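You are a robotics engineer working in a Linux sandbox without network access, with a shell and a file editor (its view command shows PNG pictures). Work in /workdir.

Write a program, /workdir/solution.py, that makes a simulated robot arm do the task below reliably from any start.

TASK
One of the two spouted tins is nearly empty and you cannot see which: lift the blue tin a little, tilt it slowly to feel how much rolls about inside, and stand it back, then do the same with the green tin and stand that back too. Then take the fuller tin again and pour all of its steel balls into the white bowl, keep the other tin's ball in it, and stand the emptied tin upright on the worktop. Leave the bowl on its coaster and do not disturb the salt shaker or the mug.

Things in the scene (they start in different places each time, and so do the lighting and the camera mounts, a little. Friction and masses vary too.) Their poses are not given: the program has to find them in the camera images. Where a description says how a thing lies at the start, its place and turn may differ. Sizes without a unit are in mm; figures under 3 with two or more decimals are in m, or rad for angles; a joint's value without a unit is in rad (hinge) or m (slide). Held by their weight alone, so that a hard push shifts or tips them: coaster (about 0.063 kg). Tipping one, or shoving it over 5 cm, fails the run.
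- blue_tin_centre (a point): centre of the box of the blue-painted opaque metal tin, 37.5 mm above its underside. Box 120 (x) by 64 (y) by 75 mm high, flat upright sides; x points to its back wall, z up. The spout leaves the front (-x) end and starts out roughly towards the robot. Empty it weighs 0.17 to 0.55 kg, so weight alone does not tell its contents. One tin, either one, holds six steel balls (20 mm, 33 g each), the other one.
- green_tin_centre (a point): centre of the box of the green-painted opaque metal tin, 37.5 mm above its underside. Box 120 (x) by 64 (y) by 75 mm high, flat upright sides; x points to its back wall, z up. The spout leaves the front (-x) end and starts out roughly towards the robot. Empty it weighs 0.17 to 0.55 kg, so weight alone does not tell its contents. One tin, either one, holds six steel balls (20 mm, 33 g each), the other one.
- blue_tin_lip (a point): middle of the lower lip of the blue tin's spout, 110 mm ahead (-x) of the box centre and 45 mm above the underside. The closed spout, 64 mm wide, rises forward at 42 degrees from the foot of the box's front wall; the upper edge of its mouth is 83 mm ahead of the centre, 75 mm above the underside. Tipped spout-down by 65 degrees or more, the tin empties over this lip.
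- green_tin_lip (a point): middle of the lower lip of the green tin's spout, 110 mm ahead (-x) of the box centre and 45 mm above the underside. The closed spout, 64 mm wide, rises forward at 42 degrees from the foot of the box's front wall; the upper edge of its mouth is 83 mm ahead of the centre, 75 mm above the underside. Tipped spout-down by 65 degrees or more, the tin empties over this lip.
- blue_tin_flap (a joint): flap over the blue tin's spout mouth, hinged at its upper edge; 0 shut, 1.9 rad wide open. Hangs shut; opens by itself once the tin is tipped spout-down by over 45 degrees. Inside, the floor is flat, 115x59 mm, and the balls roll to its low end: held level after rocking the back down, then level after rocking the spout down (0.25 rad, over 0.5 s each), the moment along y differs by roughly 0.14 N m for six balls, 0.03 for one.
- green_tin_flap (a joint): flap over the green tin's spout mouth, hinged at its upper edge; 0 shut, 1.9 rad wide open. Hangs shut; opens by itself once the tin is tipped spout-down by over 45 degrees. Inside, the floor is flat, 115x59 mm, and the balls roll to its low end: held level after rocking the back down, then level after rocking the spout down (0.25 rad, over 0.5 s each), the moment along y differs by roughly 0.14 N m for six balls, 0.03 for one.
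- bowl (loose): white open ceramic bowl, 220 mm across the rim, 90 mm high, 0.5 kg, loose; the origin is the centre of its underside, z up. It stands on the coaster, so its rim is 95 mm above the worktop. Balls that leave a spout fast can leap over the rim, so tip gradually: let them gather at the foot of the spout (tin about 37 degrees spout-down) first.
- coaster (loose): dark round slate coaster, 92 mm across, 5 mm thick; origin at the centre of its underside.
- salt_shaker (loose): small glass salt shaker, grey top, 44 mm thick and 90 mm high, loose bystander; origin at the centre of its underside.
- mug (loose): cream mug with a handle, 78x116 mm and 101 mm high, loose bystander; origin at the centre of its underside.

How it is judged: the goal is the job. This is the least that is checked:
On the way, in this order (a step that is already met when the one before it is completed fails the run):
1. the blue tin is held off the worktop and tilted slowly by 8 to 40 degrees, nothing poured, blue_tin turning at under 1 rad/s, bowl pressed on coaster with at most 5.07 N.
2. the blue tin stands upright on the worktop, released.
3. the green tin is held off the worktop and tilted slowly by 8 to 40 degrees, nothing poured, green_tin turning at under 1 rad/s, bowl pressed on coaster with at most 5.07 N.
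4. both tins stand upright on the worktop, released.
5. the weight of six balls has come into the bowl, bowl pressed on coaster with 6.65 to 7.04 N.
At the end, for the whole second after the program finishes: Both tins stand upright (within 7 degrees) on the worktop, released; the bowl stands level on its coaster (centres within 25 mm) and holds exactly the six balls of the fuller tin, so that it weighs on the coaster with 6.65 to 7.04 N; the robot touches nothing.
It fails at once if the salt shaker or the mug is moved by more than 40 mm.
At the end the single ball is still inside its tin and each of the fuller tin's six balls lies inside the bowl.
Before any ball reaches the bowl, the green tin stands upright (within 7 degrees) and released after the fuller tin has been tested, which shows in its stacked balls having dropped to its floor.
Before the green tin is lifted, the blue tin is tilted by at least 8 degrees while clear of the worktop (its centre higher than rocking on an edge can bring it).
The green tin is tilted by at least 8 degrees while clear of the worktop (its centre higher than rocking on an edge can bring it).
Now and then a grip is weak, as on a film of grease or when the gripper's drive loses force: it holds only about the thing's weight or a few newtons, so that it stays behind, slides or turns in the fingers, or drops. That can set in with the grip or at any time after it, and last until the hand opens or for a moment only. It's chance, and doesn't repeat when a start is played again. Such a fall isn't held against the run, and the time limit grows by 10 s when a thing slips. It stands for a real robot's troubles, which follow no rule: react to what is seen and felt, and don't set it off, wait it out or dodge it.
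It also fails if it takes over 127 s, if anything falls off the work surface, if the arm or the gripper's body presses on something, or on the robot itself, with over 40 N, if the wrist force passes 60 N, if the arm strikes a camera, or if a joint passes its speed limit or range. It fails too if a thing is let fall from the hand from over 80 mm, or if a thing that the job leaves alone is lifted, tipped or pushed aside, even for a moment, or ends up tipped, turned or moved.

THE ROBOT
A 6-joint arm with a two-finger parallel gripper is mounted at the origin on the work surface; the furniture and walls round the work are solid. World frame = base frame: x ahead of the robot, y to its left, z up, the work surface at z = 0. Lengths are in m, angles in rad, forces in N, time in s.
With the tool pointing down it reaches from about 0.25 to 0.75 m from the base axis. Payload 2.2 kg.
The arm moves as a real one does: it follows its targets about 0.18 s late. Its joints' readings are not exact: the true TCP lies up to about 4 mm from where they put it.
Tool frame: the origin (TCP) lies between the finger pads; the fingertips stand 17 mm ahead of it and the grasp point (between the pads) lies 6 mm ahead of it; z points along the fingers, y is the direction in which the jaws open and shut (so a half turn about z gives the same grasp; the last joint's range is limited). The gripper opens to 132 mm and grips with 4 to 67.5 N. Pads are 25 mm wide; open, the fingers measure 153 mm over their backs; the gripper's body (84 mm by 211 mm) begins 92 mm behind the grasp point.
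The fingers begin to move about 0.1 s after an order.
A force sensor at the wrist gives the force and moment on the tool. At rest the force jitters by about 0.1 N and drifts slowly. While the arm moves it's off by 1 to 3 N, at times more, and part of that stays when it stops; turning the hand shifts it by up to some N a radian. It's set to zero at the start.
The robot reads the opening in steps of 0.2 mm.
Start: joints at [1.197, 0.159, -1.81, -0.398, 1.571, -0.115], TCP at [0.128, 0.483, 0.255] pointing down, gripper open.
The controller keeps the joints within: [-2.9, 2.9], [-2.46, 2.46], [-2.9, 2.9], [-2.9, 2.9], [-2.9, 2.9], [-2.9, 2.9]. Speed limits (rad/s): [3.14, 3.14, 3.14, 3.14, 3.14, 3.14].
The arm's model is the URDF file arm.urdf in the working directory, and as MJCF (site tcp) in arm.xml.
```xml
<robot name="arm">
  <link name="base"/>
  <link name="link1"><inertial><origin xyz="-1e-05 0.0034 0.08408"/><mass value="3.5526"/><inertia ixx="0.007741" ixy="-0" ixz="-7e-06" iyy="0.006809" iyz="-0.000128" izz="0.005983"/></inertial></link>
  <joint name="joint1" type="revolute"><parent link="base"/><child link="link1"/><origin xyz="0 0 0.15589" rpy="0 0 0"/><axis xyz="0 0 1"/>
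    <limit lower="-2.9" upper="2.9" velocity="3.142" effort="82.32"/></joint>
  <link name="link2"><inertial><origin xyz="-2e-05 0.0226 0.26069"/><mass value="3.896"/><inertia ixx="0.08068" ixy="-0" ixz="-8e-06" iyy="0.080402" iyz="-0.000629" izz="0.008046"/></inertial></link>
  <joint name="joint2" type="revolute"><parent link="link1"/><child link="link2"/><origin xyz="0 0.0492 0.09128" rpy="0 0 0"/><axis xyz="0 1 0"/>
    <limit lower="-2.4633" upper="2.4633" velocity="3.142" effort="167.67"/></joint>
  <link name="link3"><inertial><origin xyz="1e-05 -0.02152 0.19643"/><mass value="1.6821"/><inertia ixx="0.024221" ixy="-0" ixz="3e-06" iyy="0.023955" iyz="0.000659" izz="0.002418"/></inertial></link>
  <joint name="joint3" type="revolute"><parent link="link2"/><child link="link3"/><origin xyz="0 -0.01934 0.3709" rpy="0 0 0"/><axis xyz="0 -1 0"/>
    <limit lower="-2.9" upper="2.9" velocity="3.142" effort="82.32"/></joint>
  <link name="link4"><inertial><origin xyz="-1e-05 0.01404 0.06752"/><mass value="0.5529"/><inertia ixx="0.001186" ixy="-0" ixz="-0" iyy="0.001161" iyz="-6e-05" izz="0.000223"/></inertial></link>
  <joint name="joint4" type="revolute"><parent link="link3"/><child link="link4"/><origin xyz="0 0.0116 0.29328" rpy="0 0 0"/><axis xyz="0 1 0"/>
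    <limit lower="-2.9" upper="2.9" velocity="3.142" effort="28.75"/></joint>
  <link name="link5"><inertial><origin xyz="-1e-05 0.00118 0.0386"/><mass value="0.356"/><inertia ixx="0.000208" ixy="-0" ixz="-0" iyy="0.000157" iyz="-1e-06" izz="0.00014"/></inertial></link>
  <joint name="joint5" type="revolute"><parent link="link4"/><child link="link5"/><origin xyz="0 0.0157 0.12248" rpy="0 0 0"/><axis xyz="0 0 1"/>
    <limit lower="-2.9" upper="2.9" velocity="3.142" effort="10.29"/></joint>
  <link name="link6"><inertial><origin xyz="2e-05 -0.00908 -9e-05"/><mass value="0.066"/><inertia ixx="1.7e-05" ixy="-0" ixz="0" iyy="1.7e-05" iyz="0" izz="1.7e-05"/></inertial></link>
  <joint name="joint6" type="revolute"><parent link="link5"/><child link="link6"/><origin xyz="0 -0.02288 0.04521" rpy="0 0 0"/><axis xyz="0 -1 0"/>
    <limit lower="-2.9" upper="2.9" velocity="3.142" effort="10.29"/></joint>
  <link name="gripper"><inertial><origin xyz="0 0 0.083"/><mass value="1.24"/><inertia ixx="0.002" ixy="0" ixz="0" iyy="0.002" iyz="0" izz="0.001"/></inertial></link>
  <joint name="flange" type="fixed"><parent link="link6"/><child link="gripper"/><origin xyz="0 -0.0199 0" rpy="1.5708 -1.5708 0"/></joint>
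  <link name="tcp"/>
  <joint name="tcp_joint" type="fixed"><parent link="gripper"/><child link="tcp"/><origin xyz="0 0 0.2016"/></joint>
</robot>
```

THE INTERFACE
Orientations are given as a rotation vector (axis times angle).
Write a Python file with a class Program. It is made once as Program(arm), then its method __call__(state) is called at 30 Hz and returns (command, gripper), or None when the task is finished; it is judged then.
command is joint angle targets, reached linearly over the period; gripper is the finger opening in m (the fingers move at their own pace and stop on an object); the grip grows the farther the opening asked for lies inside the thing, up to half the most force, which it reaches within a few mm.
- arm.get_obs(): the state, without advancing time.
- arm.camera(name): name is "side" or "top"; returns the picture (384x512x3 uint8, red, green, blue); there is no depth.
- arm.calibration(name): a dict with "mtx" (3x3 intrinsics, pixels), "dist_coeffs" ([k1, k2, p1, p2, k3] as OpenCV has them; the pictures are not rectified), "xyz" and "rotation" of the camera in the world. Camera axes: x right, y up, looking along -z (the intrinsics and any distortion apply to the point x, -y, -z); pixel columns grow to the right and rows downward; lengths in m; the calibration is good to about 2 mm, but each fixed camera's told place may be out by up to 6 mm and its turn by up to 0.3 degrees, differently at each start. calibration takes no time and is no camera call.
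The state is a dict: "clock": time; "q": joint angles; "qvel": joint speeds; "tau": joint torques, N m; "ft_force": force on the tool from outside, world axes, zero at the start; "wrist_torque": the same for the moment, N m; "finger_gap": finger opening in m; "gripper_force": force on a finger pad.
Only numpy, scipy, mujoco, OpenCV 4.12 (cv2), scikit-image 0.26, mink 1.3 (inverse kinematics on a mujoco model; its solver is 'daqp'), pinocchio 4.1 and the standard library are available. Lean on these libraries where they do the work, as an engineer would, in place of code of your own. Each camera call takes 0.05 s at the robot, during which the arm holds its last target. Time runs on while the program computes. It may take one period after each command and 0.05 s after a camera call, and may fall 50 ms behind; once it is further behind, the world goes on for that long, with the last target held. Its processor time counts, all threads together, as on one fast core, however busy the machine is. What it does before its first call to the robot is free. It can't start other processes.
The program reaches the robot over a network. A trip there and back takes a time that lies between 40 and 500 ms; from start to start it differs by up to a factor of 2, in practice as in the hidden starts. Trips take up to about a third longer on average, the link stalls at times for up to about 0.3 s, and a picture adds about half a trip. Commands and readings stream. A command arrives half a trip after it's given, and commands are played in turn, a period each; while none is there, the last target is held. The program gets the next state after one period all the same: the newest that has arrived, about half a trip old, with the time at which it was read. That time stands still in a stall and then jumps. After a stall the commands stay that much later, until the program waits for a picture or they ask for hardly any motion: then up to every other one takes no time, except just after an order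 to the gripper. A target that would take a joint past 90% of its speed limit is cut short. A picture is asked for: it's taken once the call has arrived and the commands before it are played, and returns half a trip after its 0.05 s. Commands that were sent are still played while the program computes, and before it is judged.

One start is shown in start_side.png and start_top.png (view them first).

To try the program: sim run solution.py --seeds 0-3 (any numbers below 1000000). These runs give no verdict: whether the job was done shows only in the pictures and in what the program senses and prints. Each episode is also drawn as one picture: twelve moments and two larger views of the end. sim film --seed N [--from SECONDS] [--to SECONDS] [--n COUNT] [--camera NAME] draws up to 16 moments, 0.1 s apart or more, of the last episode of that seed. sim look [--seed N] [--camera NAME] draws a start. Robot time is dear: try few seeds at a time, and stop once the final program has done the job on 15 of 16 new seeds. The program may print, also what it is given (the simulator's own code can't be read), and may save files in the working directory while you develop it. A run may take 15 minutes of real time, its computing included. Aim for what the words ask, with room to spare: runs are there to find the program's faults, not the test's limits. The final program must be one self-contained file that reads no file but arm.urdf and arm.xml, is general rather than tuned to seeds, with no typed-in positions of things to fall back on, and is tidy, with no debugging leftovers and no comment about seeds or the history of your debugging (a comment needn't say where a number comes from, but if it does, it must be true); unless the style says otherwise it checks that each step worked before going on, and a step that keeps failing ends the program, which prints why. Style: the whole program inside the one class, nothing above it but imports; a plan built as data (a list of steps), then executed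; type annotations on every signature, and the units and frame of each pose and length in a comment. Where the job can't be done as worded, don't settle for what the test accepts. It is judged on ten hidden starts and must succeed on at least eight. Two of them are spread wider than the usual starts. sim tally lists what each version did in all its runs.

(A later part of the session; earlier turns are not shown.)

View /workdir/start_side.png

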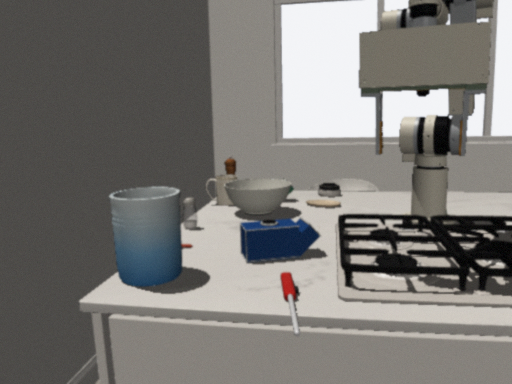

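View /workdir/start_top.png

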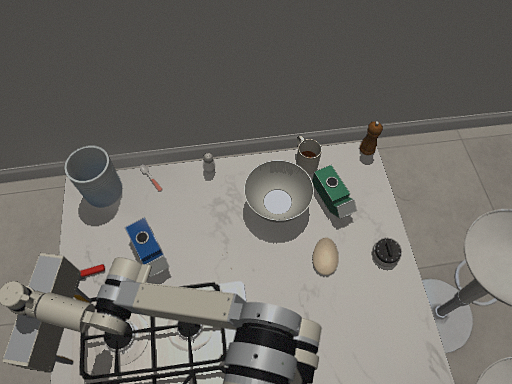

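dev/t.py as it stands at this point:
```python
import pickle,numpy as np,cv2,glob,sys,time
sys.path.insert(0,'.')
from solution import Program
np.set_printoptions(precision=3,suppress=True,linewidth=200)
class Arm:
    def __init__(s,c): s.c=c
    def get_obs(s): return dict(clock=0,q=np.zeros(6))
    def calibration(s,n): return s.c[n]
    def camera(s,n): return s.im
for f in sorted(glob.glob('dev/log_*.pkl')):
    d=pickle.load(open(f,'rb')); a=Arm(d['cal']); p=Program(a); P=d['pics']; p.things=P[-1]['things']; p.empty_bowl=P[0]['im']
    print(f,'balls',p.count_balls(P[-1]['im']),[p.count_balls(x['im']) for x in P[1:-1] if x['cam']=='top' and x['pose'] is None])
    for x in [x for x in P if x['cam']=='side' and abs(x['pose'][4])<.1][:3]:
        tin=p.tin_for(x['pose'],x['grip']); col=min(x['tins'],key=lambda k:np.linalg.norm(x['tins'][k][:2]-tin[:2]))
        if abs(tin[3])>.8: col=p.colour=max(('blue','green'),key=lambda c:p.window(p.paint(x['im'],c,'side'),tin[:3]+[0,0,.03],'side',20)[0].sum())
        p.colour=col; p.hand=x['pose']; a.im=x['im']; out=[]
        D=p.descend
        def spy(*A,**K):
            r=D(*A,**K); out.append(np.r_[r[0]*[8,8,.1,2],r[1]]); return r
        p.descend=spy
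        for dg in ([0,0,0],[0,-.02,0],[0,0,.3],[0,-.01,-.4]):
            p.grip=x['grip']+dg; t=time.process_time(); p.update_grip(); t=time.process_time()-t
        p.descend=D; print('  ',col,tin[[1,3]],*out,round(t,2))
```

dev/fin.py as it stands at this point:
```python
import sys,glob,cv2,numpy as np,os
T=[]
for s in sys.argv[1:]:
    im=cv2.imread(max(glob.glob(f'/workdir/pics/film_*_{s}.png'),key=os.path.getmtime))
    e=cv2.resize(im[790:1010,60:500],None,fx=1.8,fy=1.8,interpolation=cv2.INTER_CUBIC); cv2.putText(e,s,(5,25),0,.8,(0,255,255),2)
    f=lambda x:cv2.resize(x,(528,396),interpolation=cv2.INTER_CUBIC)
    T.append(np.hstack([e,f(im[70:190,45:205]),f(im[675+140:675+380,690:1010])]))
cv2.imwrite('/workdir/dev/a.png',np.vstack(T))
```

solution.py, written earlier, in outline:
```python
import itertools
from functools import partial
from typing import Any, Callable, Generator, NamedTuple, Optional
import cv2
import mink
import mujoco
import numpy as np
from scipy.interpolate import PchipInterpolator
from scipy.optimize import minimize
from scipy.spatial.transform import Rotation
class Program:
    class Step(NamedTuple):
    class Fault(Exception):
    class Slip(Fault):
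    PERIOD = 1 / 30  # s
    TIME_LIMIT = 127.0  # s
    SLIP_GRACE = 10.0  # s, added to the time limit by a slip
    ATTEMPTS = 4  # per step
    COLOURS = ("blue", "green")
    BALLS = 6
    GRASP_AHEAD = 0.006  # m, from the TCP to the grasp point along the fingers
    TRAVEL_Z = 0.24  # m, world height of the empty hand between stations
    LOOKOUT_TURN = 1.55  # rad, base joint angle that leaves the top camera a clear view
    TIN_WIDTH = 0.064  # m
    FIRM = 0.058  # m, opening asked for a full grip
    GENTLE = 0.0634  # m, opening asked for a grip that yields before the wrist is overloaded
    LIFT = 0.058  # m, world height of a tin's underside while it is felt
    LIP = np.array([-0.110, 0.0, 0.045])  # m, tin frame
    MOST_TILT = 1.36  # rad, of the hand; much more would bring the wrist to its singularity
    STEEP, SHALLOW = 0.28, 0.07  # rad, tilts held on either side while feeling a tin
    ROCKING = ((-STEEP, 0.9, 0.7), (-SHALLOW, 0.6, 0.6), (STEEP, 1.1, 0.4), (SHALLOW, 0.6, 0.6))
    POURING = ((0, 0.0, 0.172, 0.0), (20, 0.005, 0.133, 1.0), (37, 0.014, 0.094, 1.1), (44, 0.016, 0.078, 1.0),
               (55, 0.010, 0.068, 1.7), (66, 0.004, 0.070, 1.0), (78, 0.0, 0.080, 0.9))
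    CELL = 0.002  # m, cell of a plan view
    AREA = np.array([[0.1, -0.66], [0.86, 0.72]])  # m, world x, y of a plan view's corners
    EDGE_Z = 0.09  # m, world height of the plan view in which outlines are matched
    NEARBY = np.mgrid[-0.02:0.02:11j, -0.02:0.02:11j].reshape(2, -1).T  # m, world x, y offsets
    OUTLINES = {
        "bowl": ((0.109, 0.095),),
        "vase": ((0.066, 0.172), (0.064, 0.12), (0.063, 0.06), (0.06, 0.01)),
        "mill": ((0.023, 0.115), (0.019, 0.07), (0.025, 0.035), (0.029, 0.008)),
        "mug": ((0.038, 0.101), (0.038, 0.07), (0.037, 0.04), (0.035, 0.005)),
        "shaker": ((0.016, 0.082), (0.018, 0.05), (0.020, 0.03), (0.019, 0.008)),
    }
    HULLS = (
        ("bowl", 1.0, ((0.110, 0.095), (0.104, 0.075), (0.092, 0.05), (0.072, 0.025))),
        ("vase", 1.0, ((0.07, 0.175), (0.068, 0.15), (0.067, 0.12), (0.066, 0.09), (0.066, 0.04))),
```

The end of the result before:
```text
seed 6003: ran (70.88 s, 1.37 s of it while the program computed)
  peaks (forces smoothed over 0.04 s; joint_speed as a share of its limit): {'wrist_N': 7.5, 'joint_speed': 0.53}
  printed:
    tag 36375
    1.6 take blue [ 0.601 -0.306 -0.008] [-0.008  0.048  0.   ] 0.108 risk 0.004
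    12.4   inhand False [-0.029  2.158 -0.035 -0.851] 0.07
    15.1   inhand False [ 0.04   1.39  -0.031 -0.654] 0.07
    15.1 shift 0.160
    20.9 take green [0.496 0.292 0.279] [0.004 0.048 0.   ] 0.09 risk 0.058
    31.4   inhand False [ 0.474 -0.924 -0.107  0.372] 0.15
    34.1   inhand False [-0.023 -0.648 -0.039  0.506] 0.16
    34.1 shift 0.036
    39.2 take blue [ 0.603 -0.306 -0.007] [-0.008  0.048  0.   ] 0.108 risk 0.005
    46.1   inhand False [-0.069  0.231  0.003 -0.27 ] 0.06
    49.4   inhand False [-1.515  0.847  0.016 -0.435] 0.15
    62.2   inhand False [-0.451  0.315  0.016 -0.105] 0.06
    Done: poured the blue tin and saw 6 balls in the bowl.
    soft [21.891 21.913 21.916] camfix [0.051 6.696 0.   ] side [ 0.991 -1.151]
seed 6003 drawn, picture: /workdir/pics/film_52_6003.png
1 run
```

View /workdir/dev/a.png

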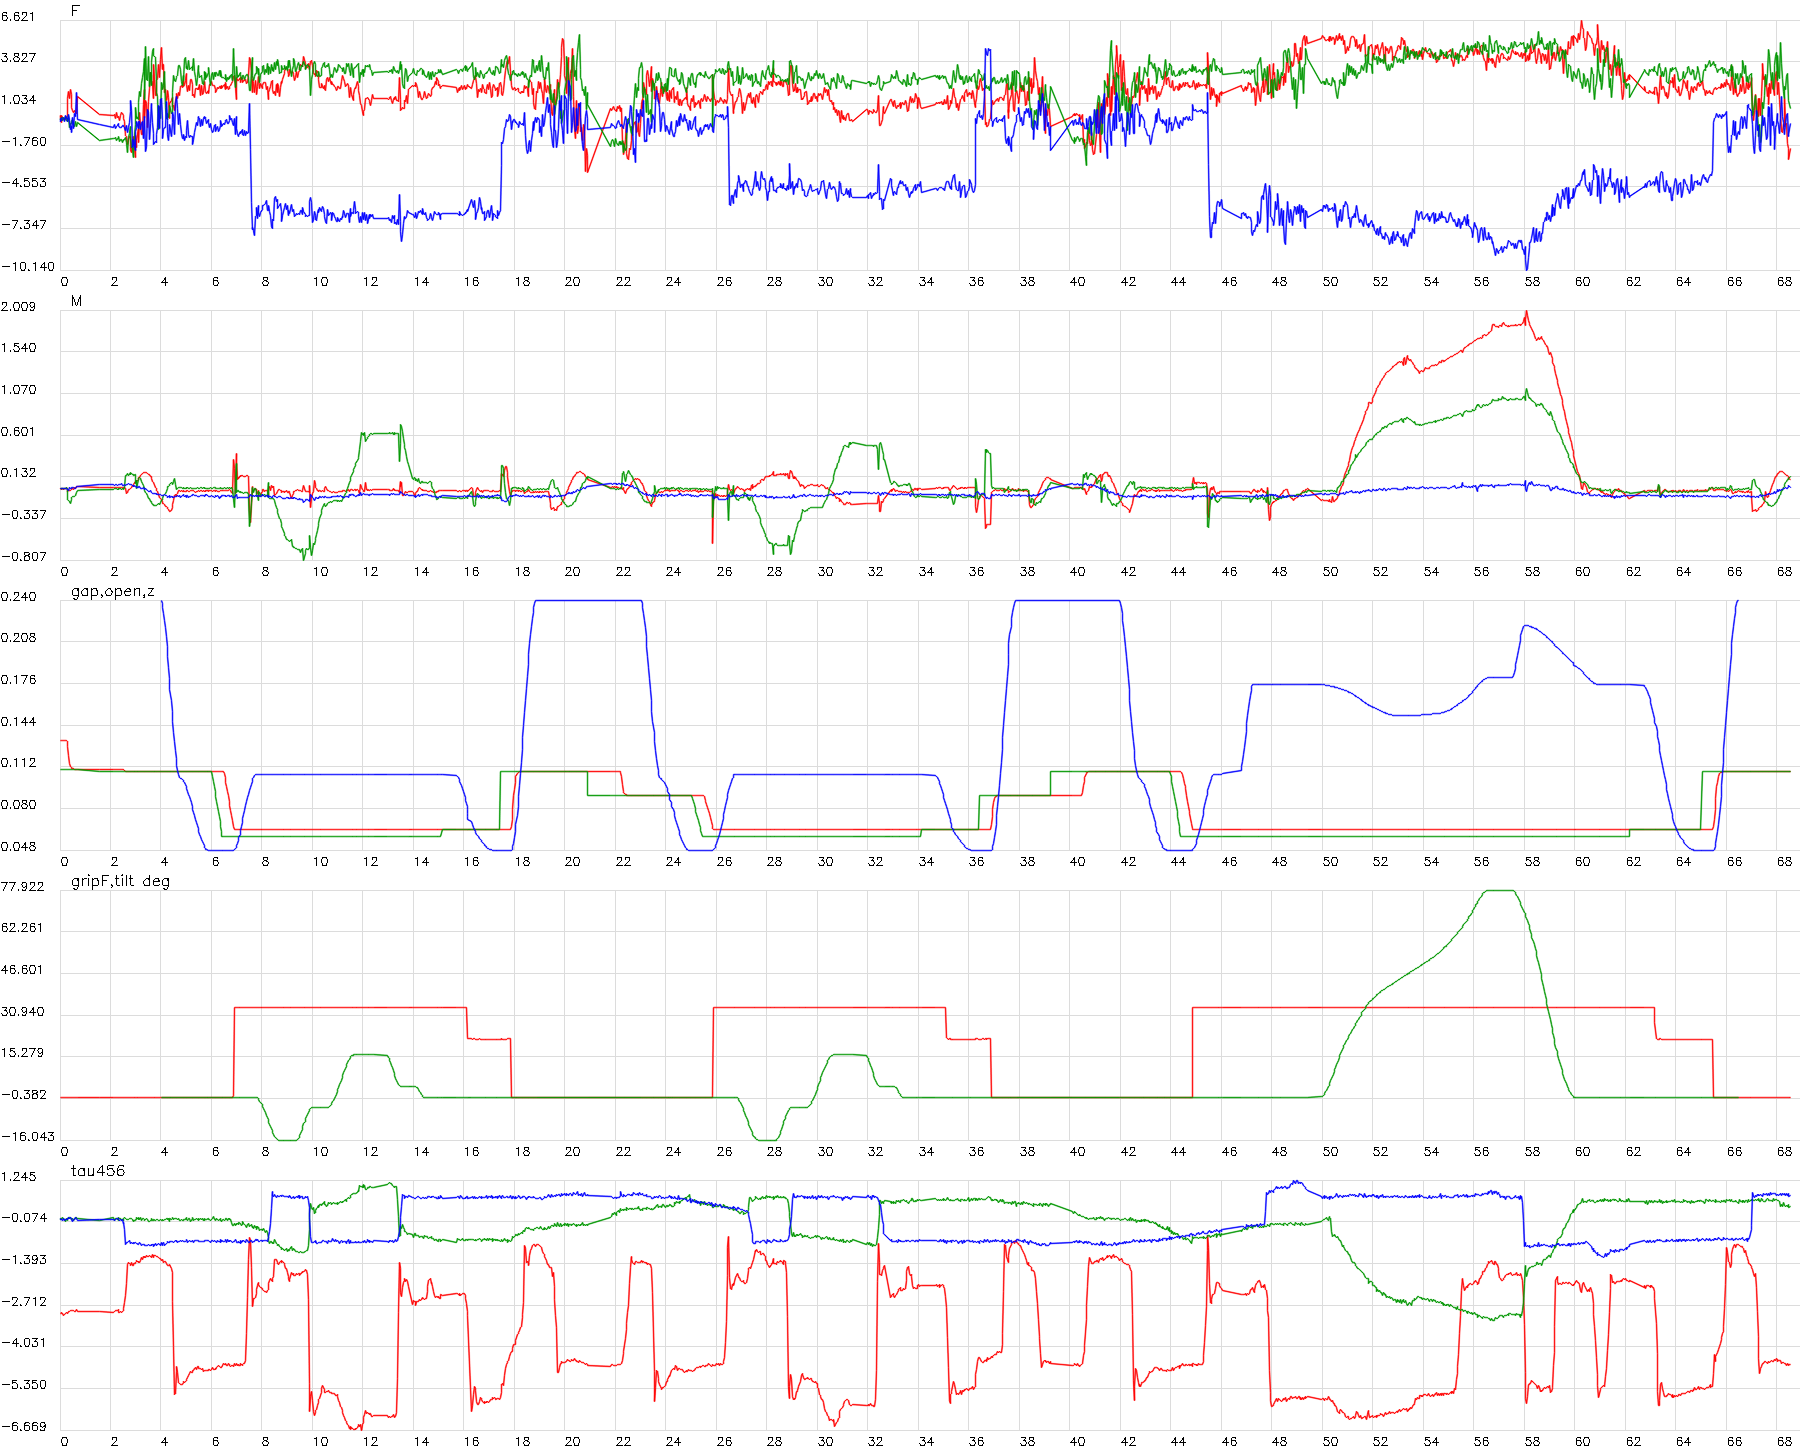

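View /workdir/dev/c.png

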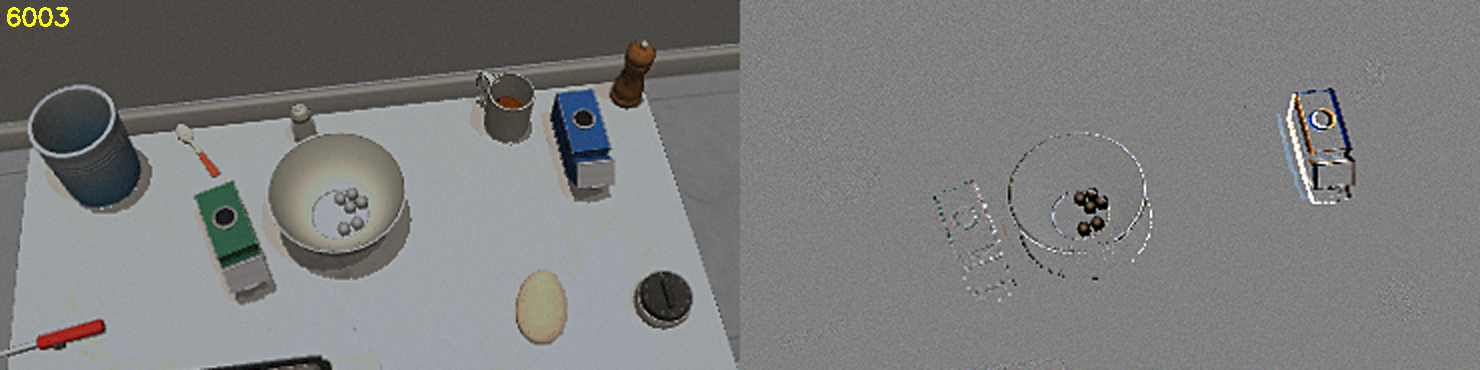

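```bash
cd /workdir; cat > dev/t.py <<'E'
import pickle,numpy as np,cv2,sys
sys.path.insert(0,'.')
from solution import Program
class Arm:
    def __init__(s,c): s.c=c
    def get_obs(s): return dict(clock=0,q=np.zeros(6))
    def calibration(s,n): return s.c[n]
d=pickle.load(open('dev/log_36375.pkl','rb')); p=Program(Arm(d['cal'])); R=[]
for x in d['pics']:
    if x['cam']=='side' and 30<x['t']<35:
        tin=p.tin_for(x['pose'],x['grip']); im,c=p.window(x['im'],tin[:3]+[0,0,.03],'side',130); m=p.window(p.paint(x['im'],'green','side'),tin[:3]+[0,0,.03],'side',130)[0]
        o=[cv2.resize(v,None,fx=5,fy=5,interpolation=cv2.INTER_CUBIC) for v in (np.uint8(np.clip(im[...,::-1]*1.8,0,255)),np.uint8(np.dstack([m]*3)*255))]
        for v in o:
            for sh in p.tin_shapes(tin)[:2]: cv2.polylines(v,[cv2.convexHull(np.int32((p.project(sh,'side')-c+[.99,-1.15]+.5)*5))],True,(0,0,255),1)
        R.append(np.hstack(o)[100:520])
cv2.imwrite('dev/a.png',np.vstack(R))
E
python3 dev/t.py
```

View /workdir/dev/a.png

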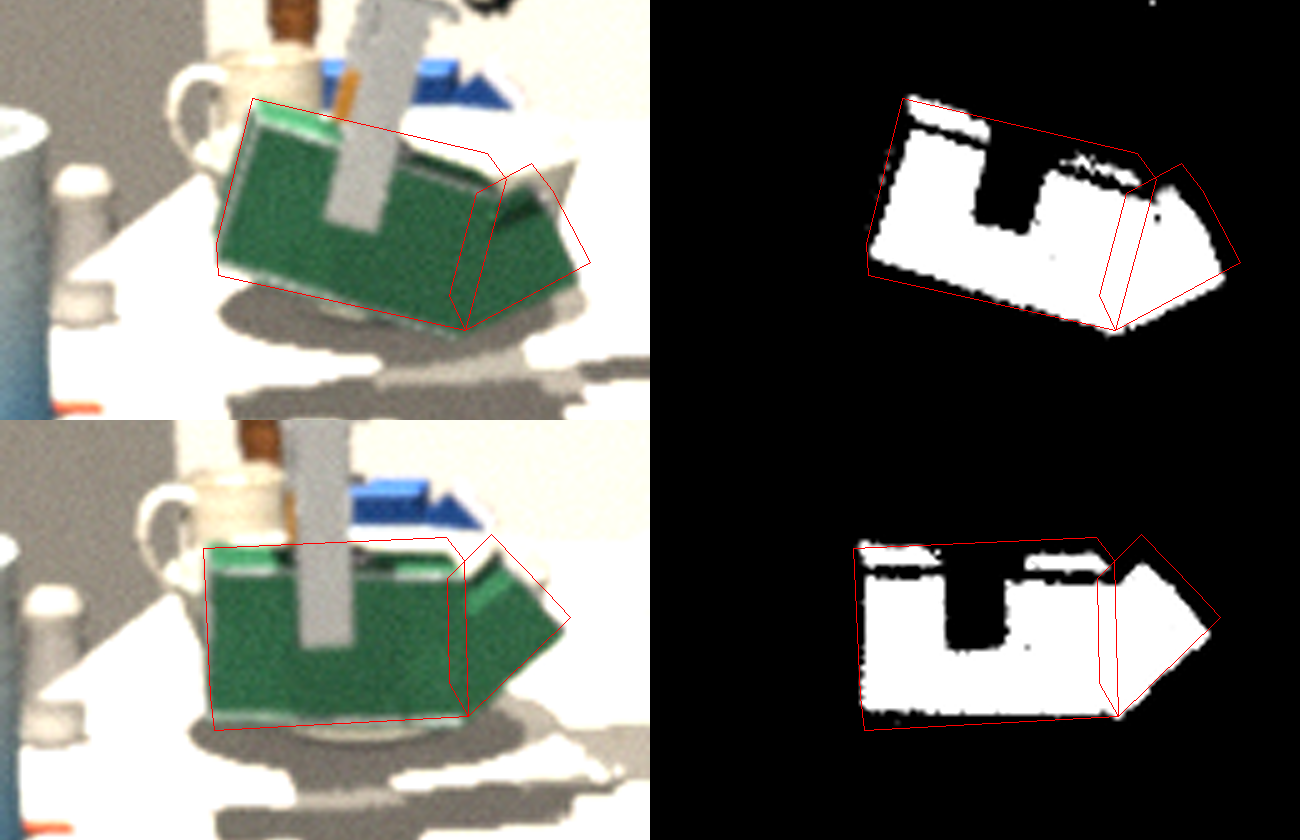

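```bash
cd /workdir; for r in 6004-6007 6008-6011 6012-6015; do sim run solution.py --seeds $r | grep -v "drawn\|printed"; python3 dev/fin.py $(seq ${r%-*} ${r#*-}); cp dev/a.png dev/f${r%-*}.png; done; sim tally solution.py | tail -2
```

View /workdir/dev/f6004.png

View /workdir/dev/f6008.png

View /workdir/dev/f6012.png

```text
seed 6004: ran (68.37 s, 1.27 s of it while the program computed)
  peaks (forces smoothed over 0.04 s; joint_speed as a share of its limit): {'wrist_N': 7.33, 'joint_speed': 0.53}
    Done: poured the blue tin and saw 6 balls in the bowl.
seed 6005: ran (69.1 s, 1.44 s of it while the program computed)
  peaks (forces smoothed over 0.04 s; joint_speed as a share of its limit): {'wrist_N': 10.01, 'joint_speed': 0.53}
    Done: poured the green tin and saw 6 balls in the bowl.
seed 6006: ran (68.1 s, 1.48 s of it while the program computed)
  peaks (forces smoothed over 0.04 s; joint_speed as a share of its limit): {'wrist_N': 7.34, 'joint_speed': 0.53}
    Done: poured the blue tin and saw 6 balls in the bowl.
seed 6007: ran (70.87 s, 1.25 s of it while the program computed)
  peaks (forces smoothed over 0.04 s; joint_speed as a share of its limit): {'wrist_N': 5.04, 'joint_speed': 0.53}
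    Done: poured the blue tin and saw 6 balls in the bowl.
4 run
seed 6008: ran (70.55 s, 1.38 s of it while the program computed)
  peaks (forces smoothed over 0.04 s; joint_speed as a share of its limit): {'wrist_N': 7.82, 'joint_speed': 0.53}
    Done: poured the blue tin and saw 6 balls in the bowl.
seed 6009: ran (70.85 s, 1.18 s of it while the program computed)
  peaks (forces smoothed over 0.04 s; joint_speed as a share of its limit): {'wrist_N': 6.3, 'joint_speed': 0.53}
    Done: poured the green tin and saw 6 balls in the bowl.
seed 6010: ran (69.03 s, 1.28 s of it while the program computed)
  peaks (forces smoothed over 0.04 s; joint_speed as a share of its limit): {'wrist_N': 7.23, 'joint_speed': 0.53}
    Done: poured the green tin and saw 6 balls in the bowl.
seed 6011: ran (69.69 s, 1.18 s of it while the program computed)
  peaks (forces smoothed over 0.04 s; joint_speed as a share of its limit): {'wrist_N': 8.42, 'joint_speed': 0.53}
    Done: poured the blue tin and saw 6 balls in the bowl.
4 run
seed 6012: ran (69.9 s, 1.19 s of it while the program computed)
  peaks (forces smoothed over 0.04 s; joint_speed as a share of its limit): {'wrist_N': 11.39, 'joint_speed': 0.52}
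    Done: poured the green tin and saw 6 balls in the bowl.
seed 6013: ran (67.92 s, 1.25 s of it while the program computed)
  peaks (forces smoothed over 0.04 s; joint_speed as a share of its limit): {'wrist_N': 8.03, 'joint_speed': 0.53}
    Done: poured the green tin and saw 6 balls in the bowl.
seed 6014: ran (68.0 s, 1.25 s of it while the program computed)
  peaks (forces smoothed over 0.04 s; joint_speed as a share of its limit): {'wrist_N': 8.98, 'joint_speed': 0.53}
    Done: poured the blue tin and saw 6 balls in the bowl.
seed 6015: ran (70.21 s, 1.34 s of it while the program computed)
  peaks (forces smoothed over 0.04 s; joint_speed as a share of its limit): {'wrist_N': 7.03, 'joint_speed': 0.53}
    Done: poured the green tin and saw 6 balls in the bowl.
4 run
version 10, solution.py as it stands: 16 runs, on seeds 6000-6015; peak wrist force 19 N, highest fall 55 mm, largest shift of a thing to be left alone 442 mm
version 11, dev/logged.py: 1 runs, on seeds 6003; peak wrist force 8 N, highest fall 51 mm, largest shift of a thing to be left alone 439 mm
```

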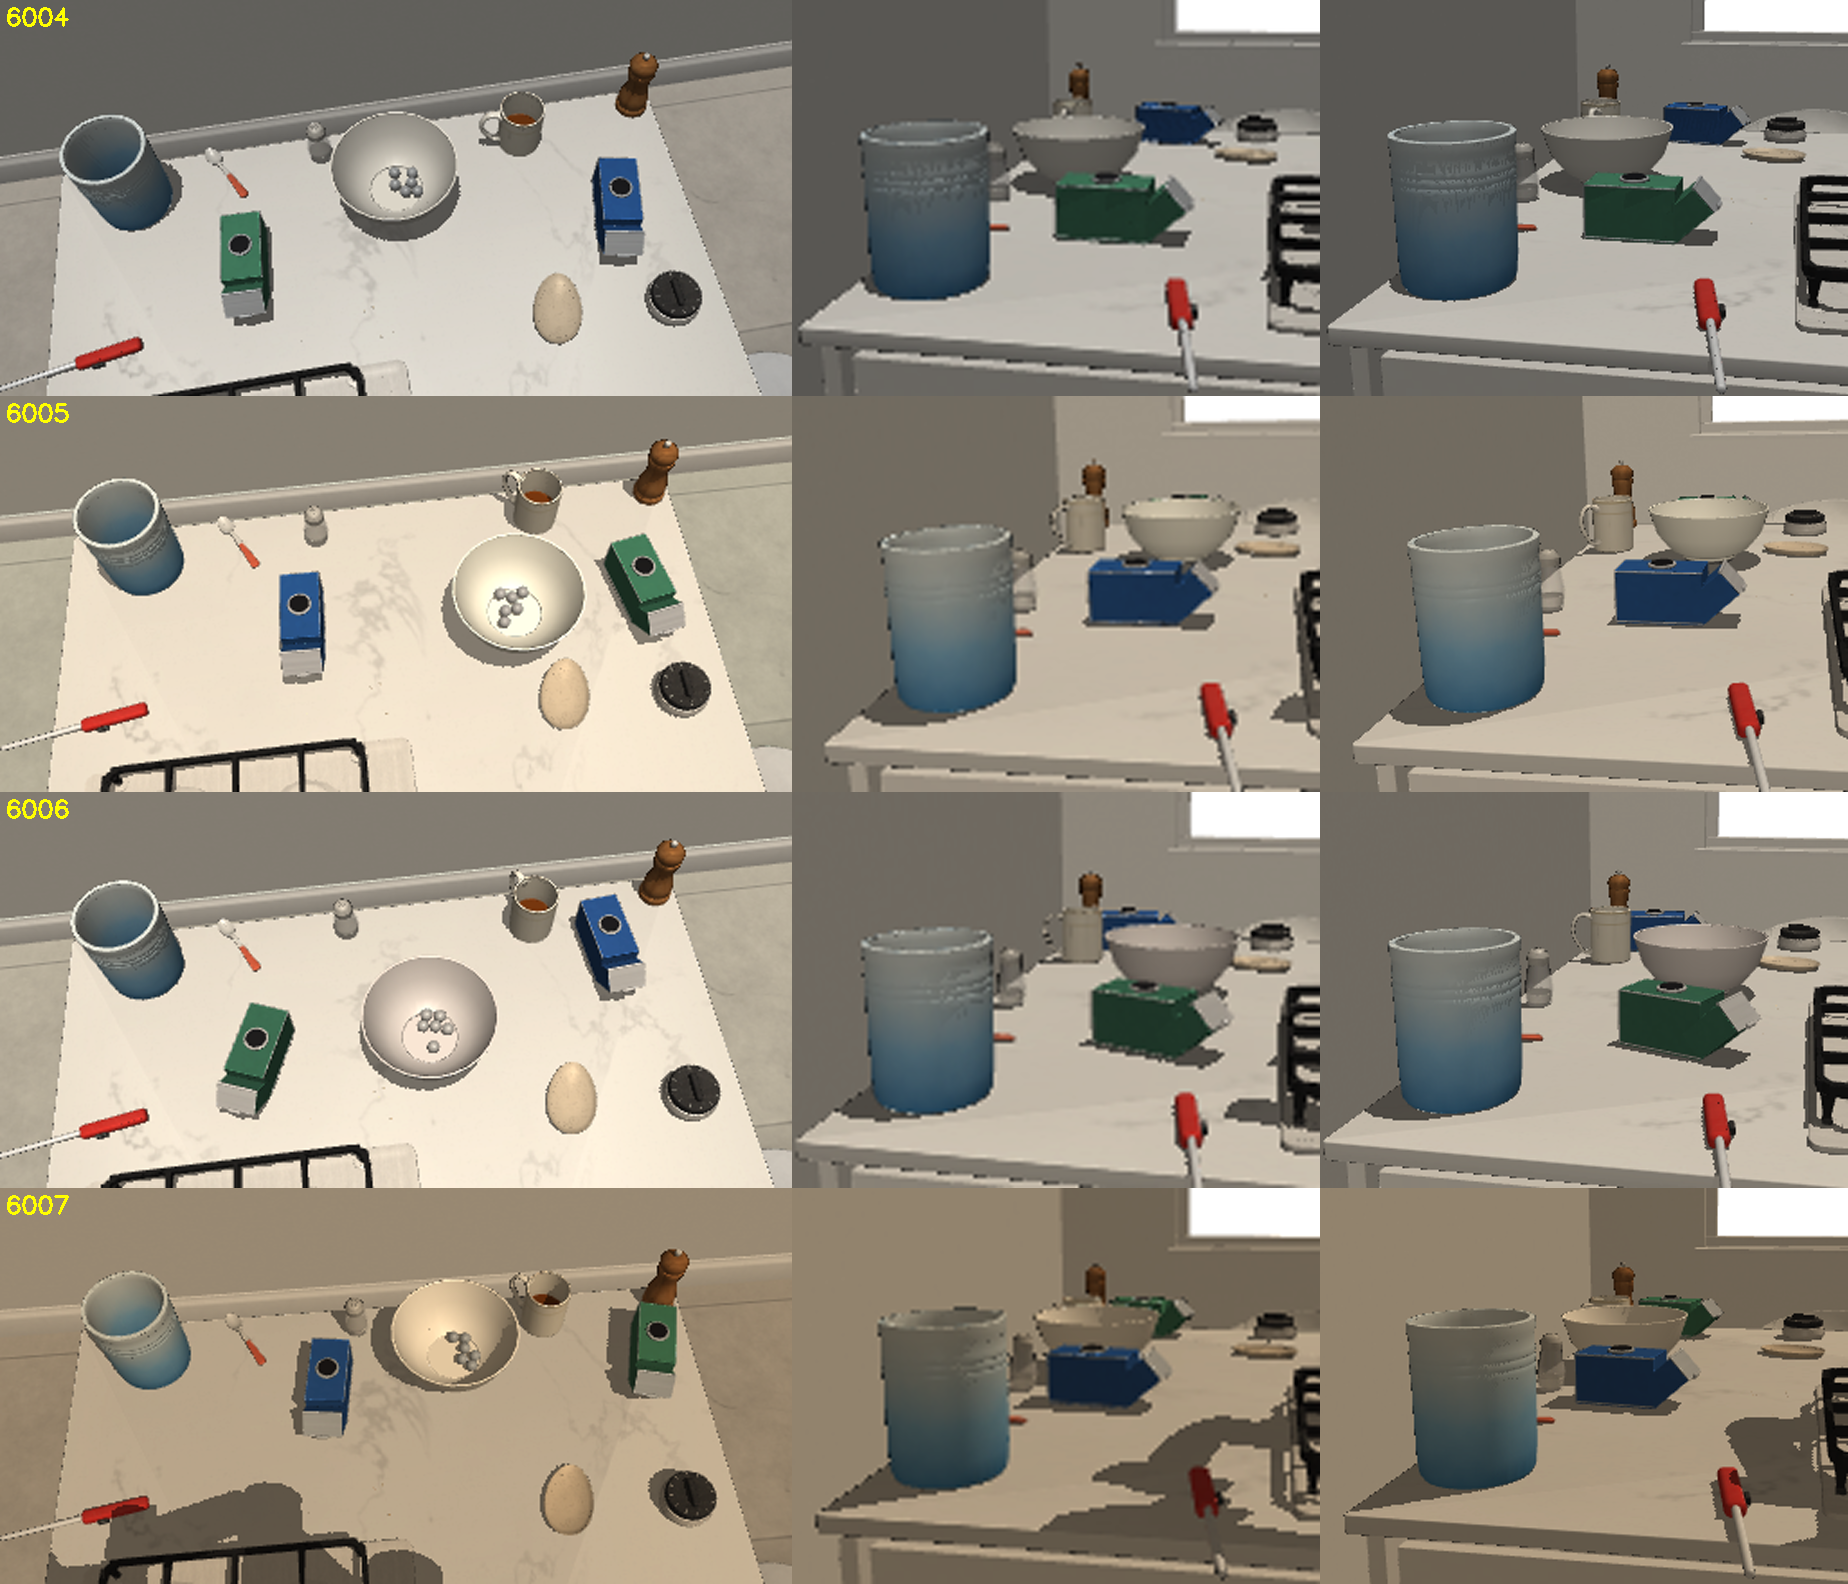

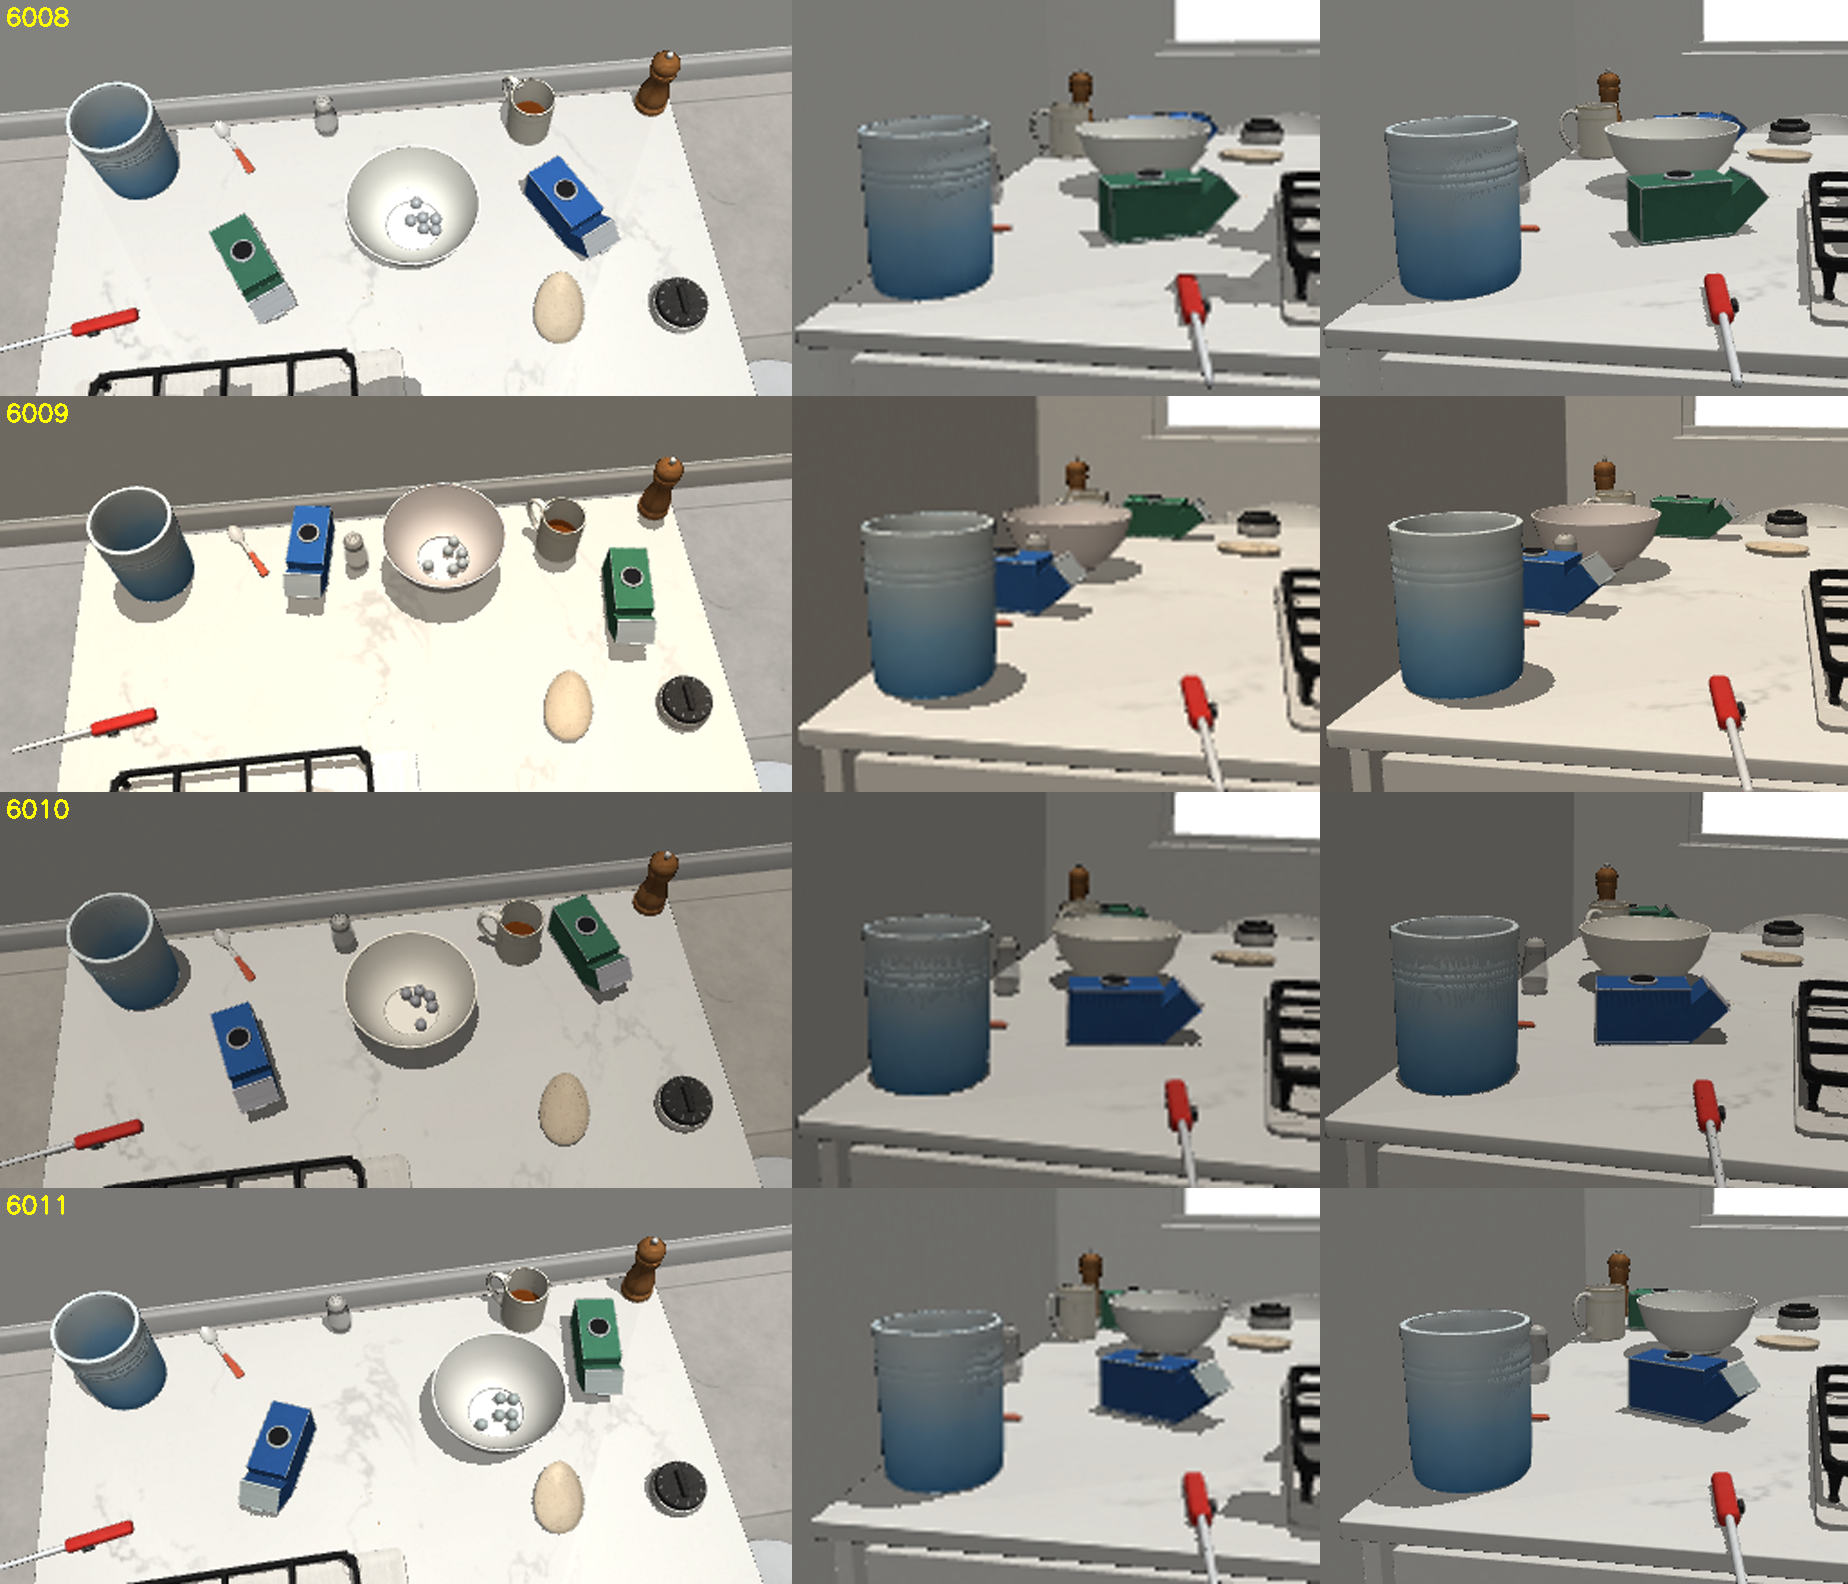

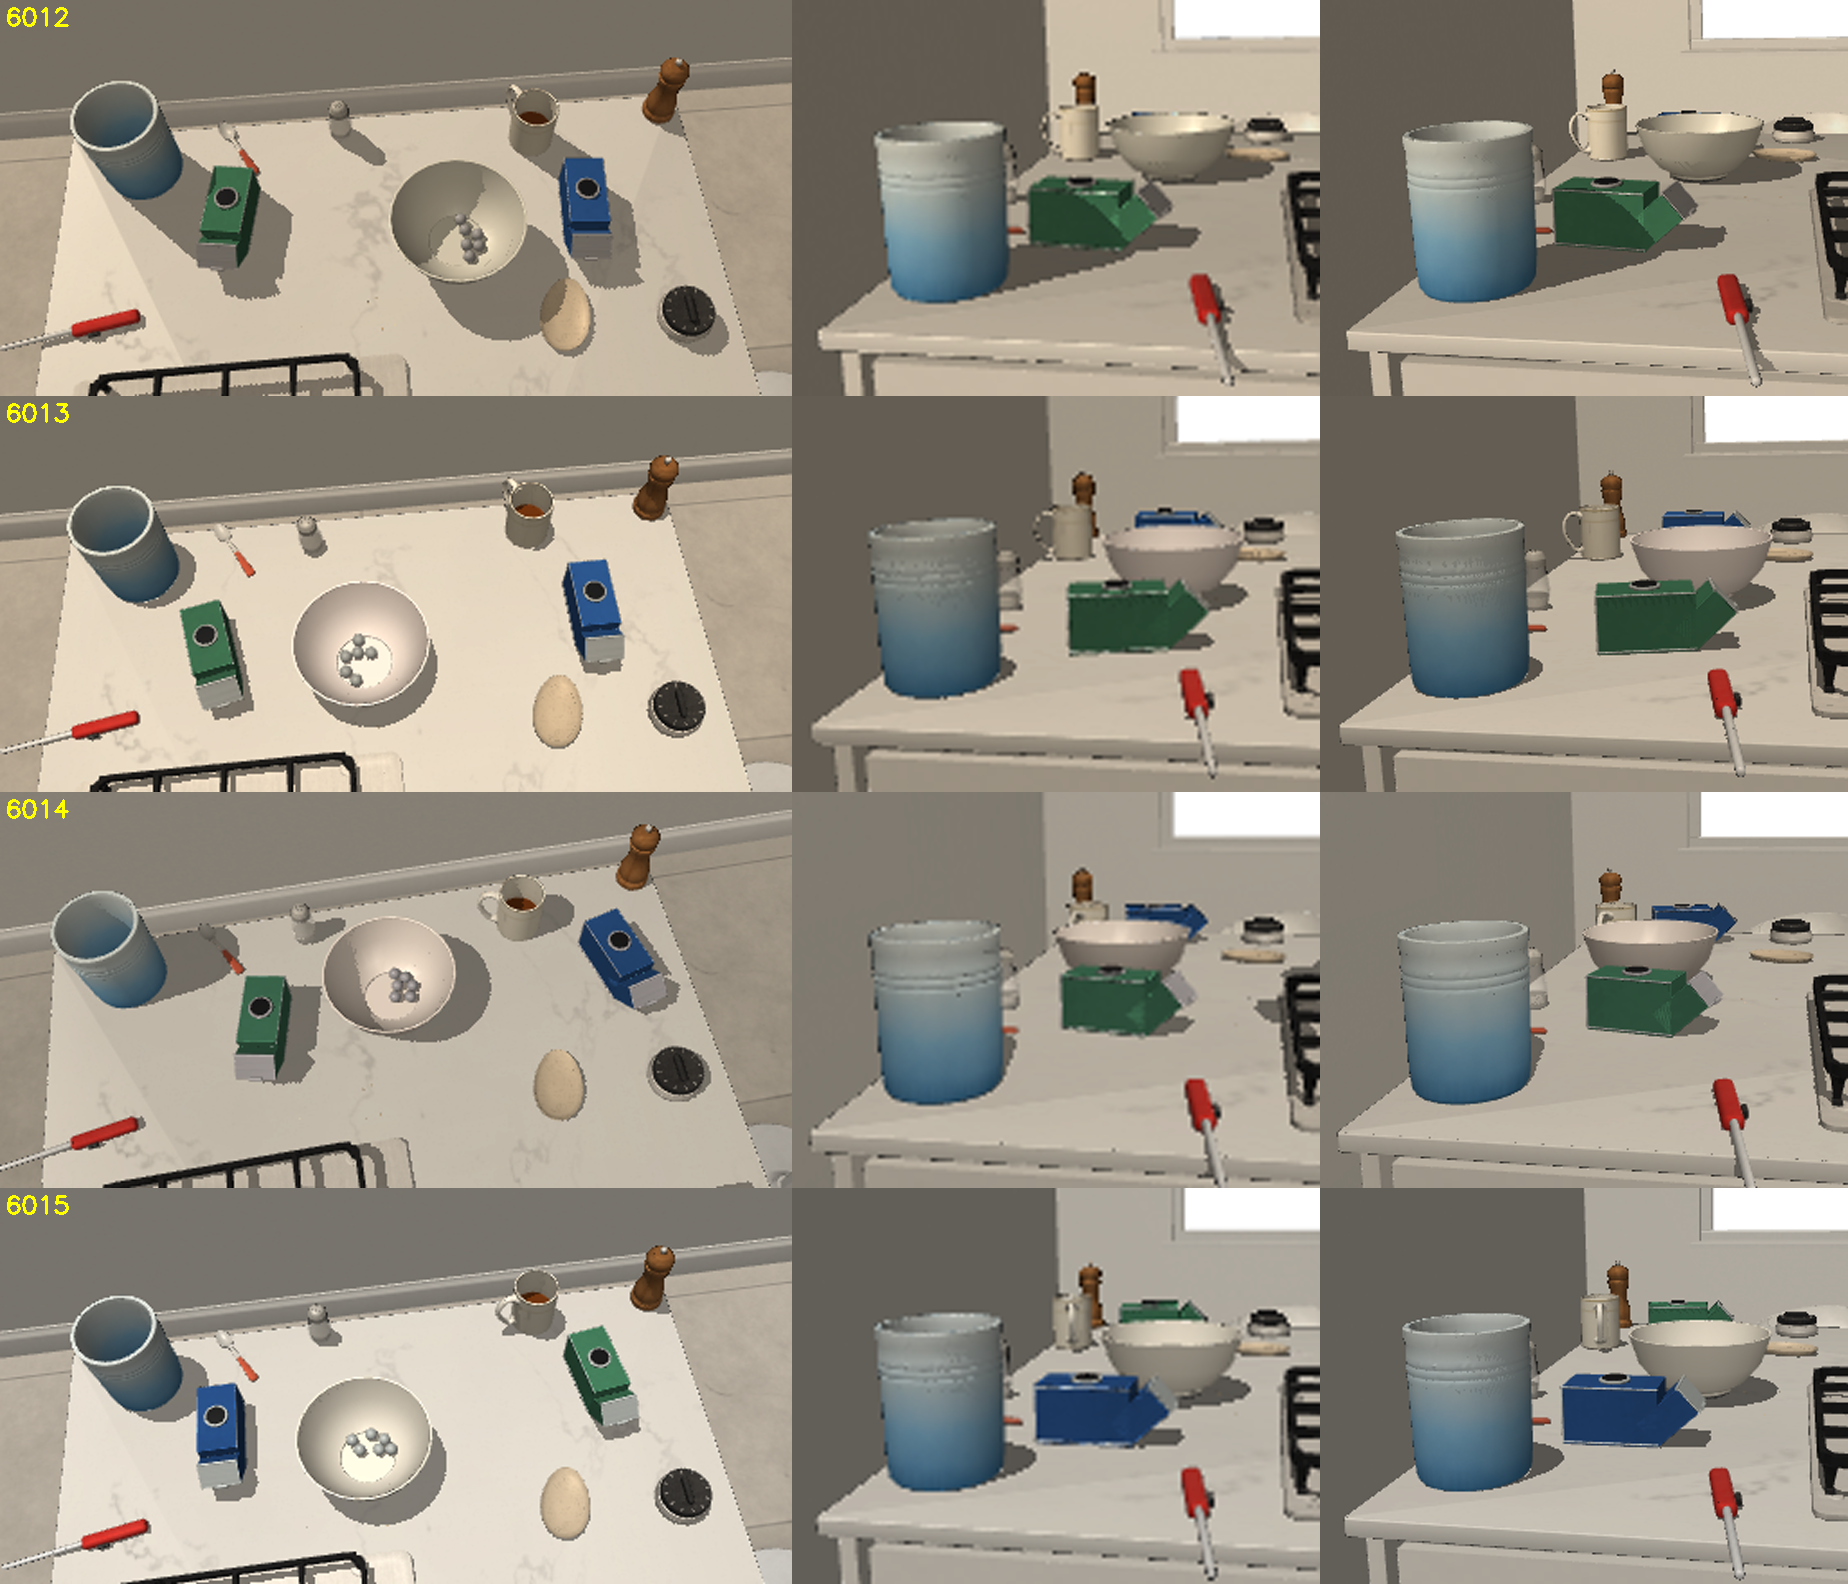

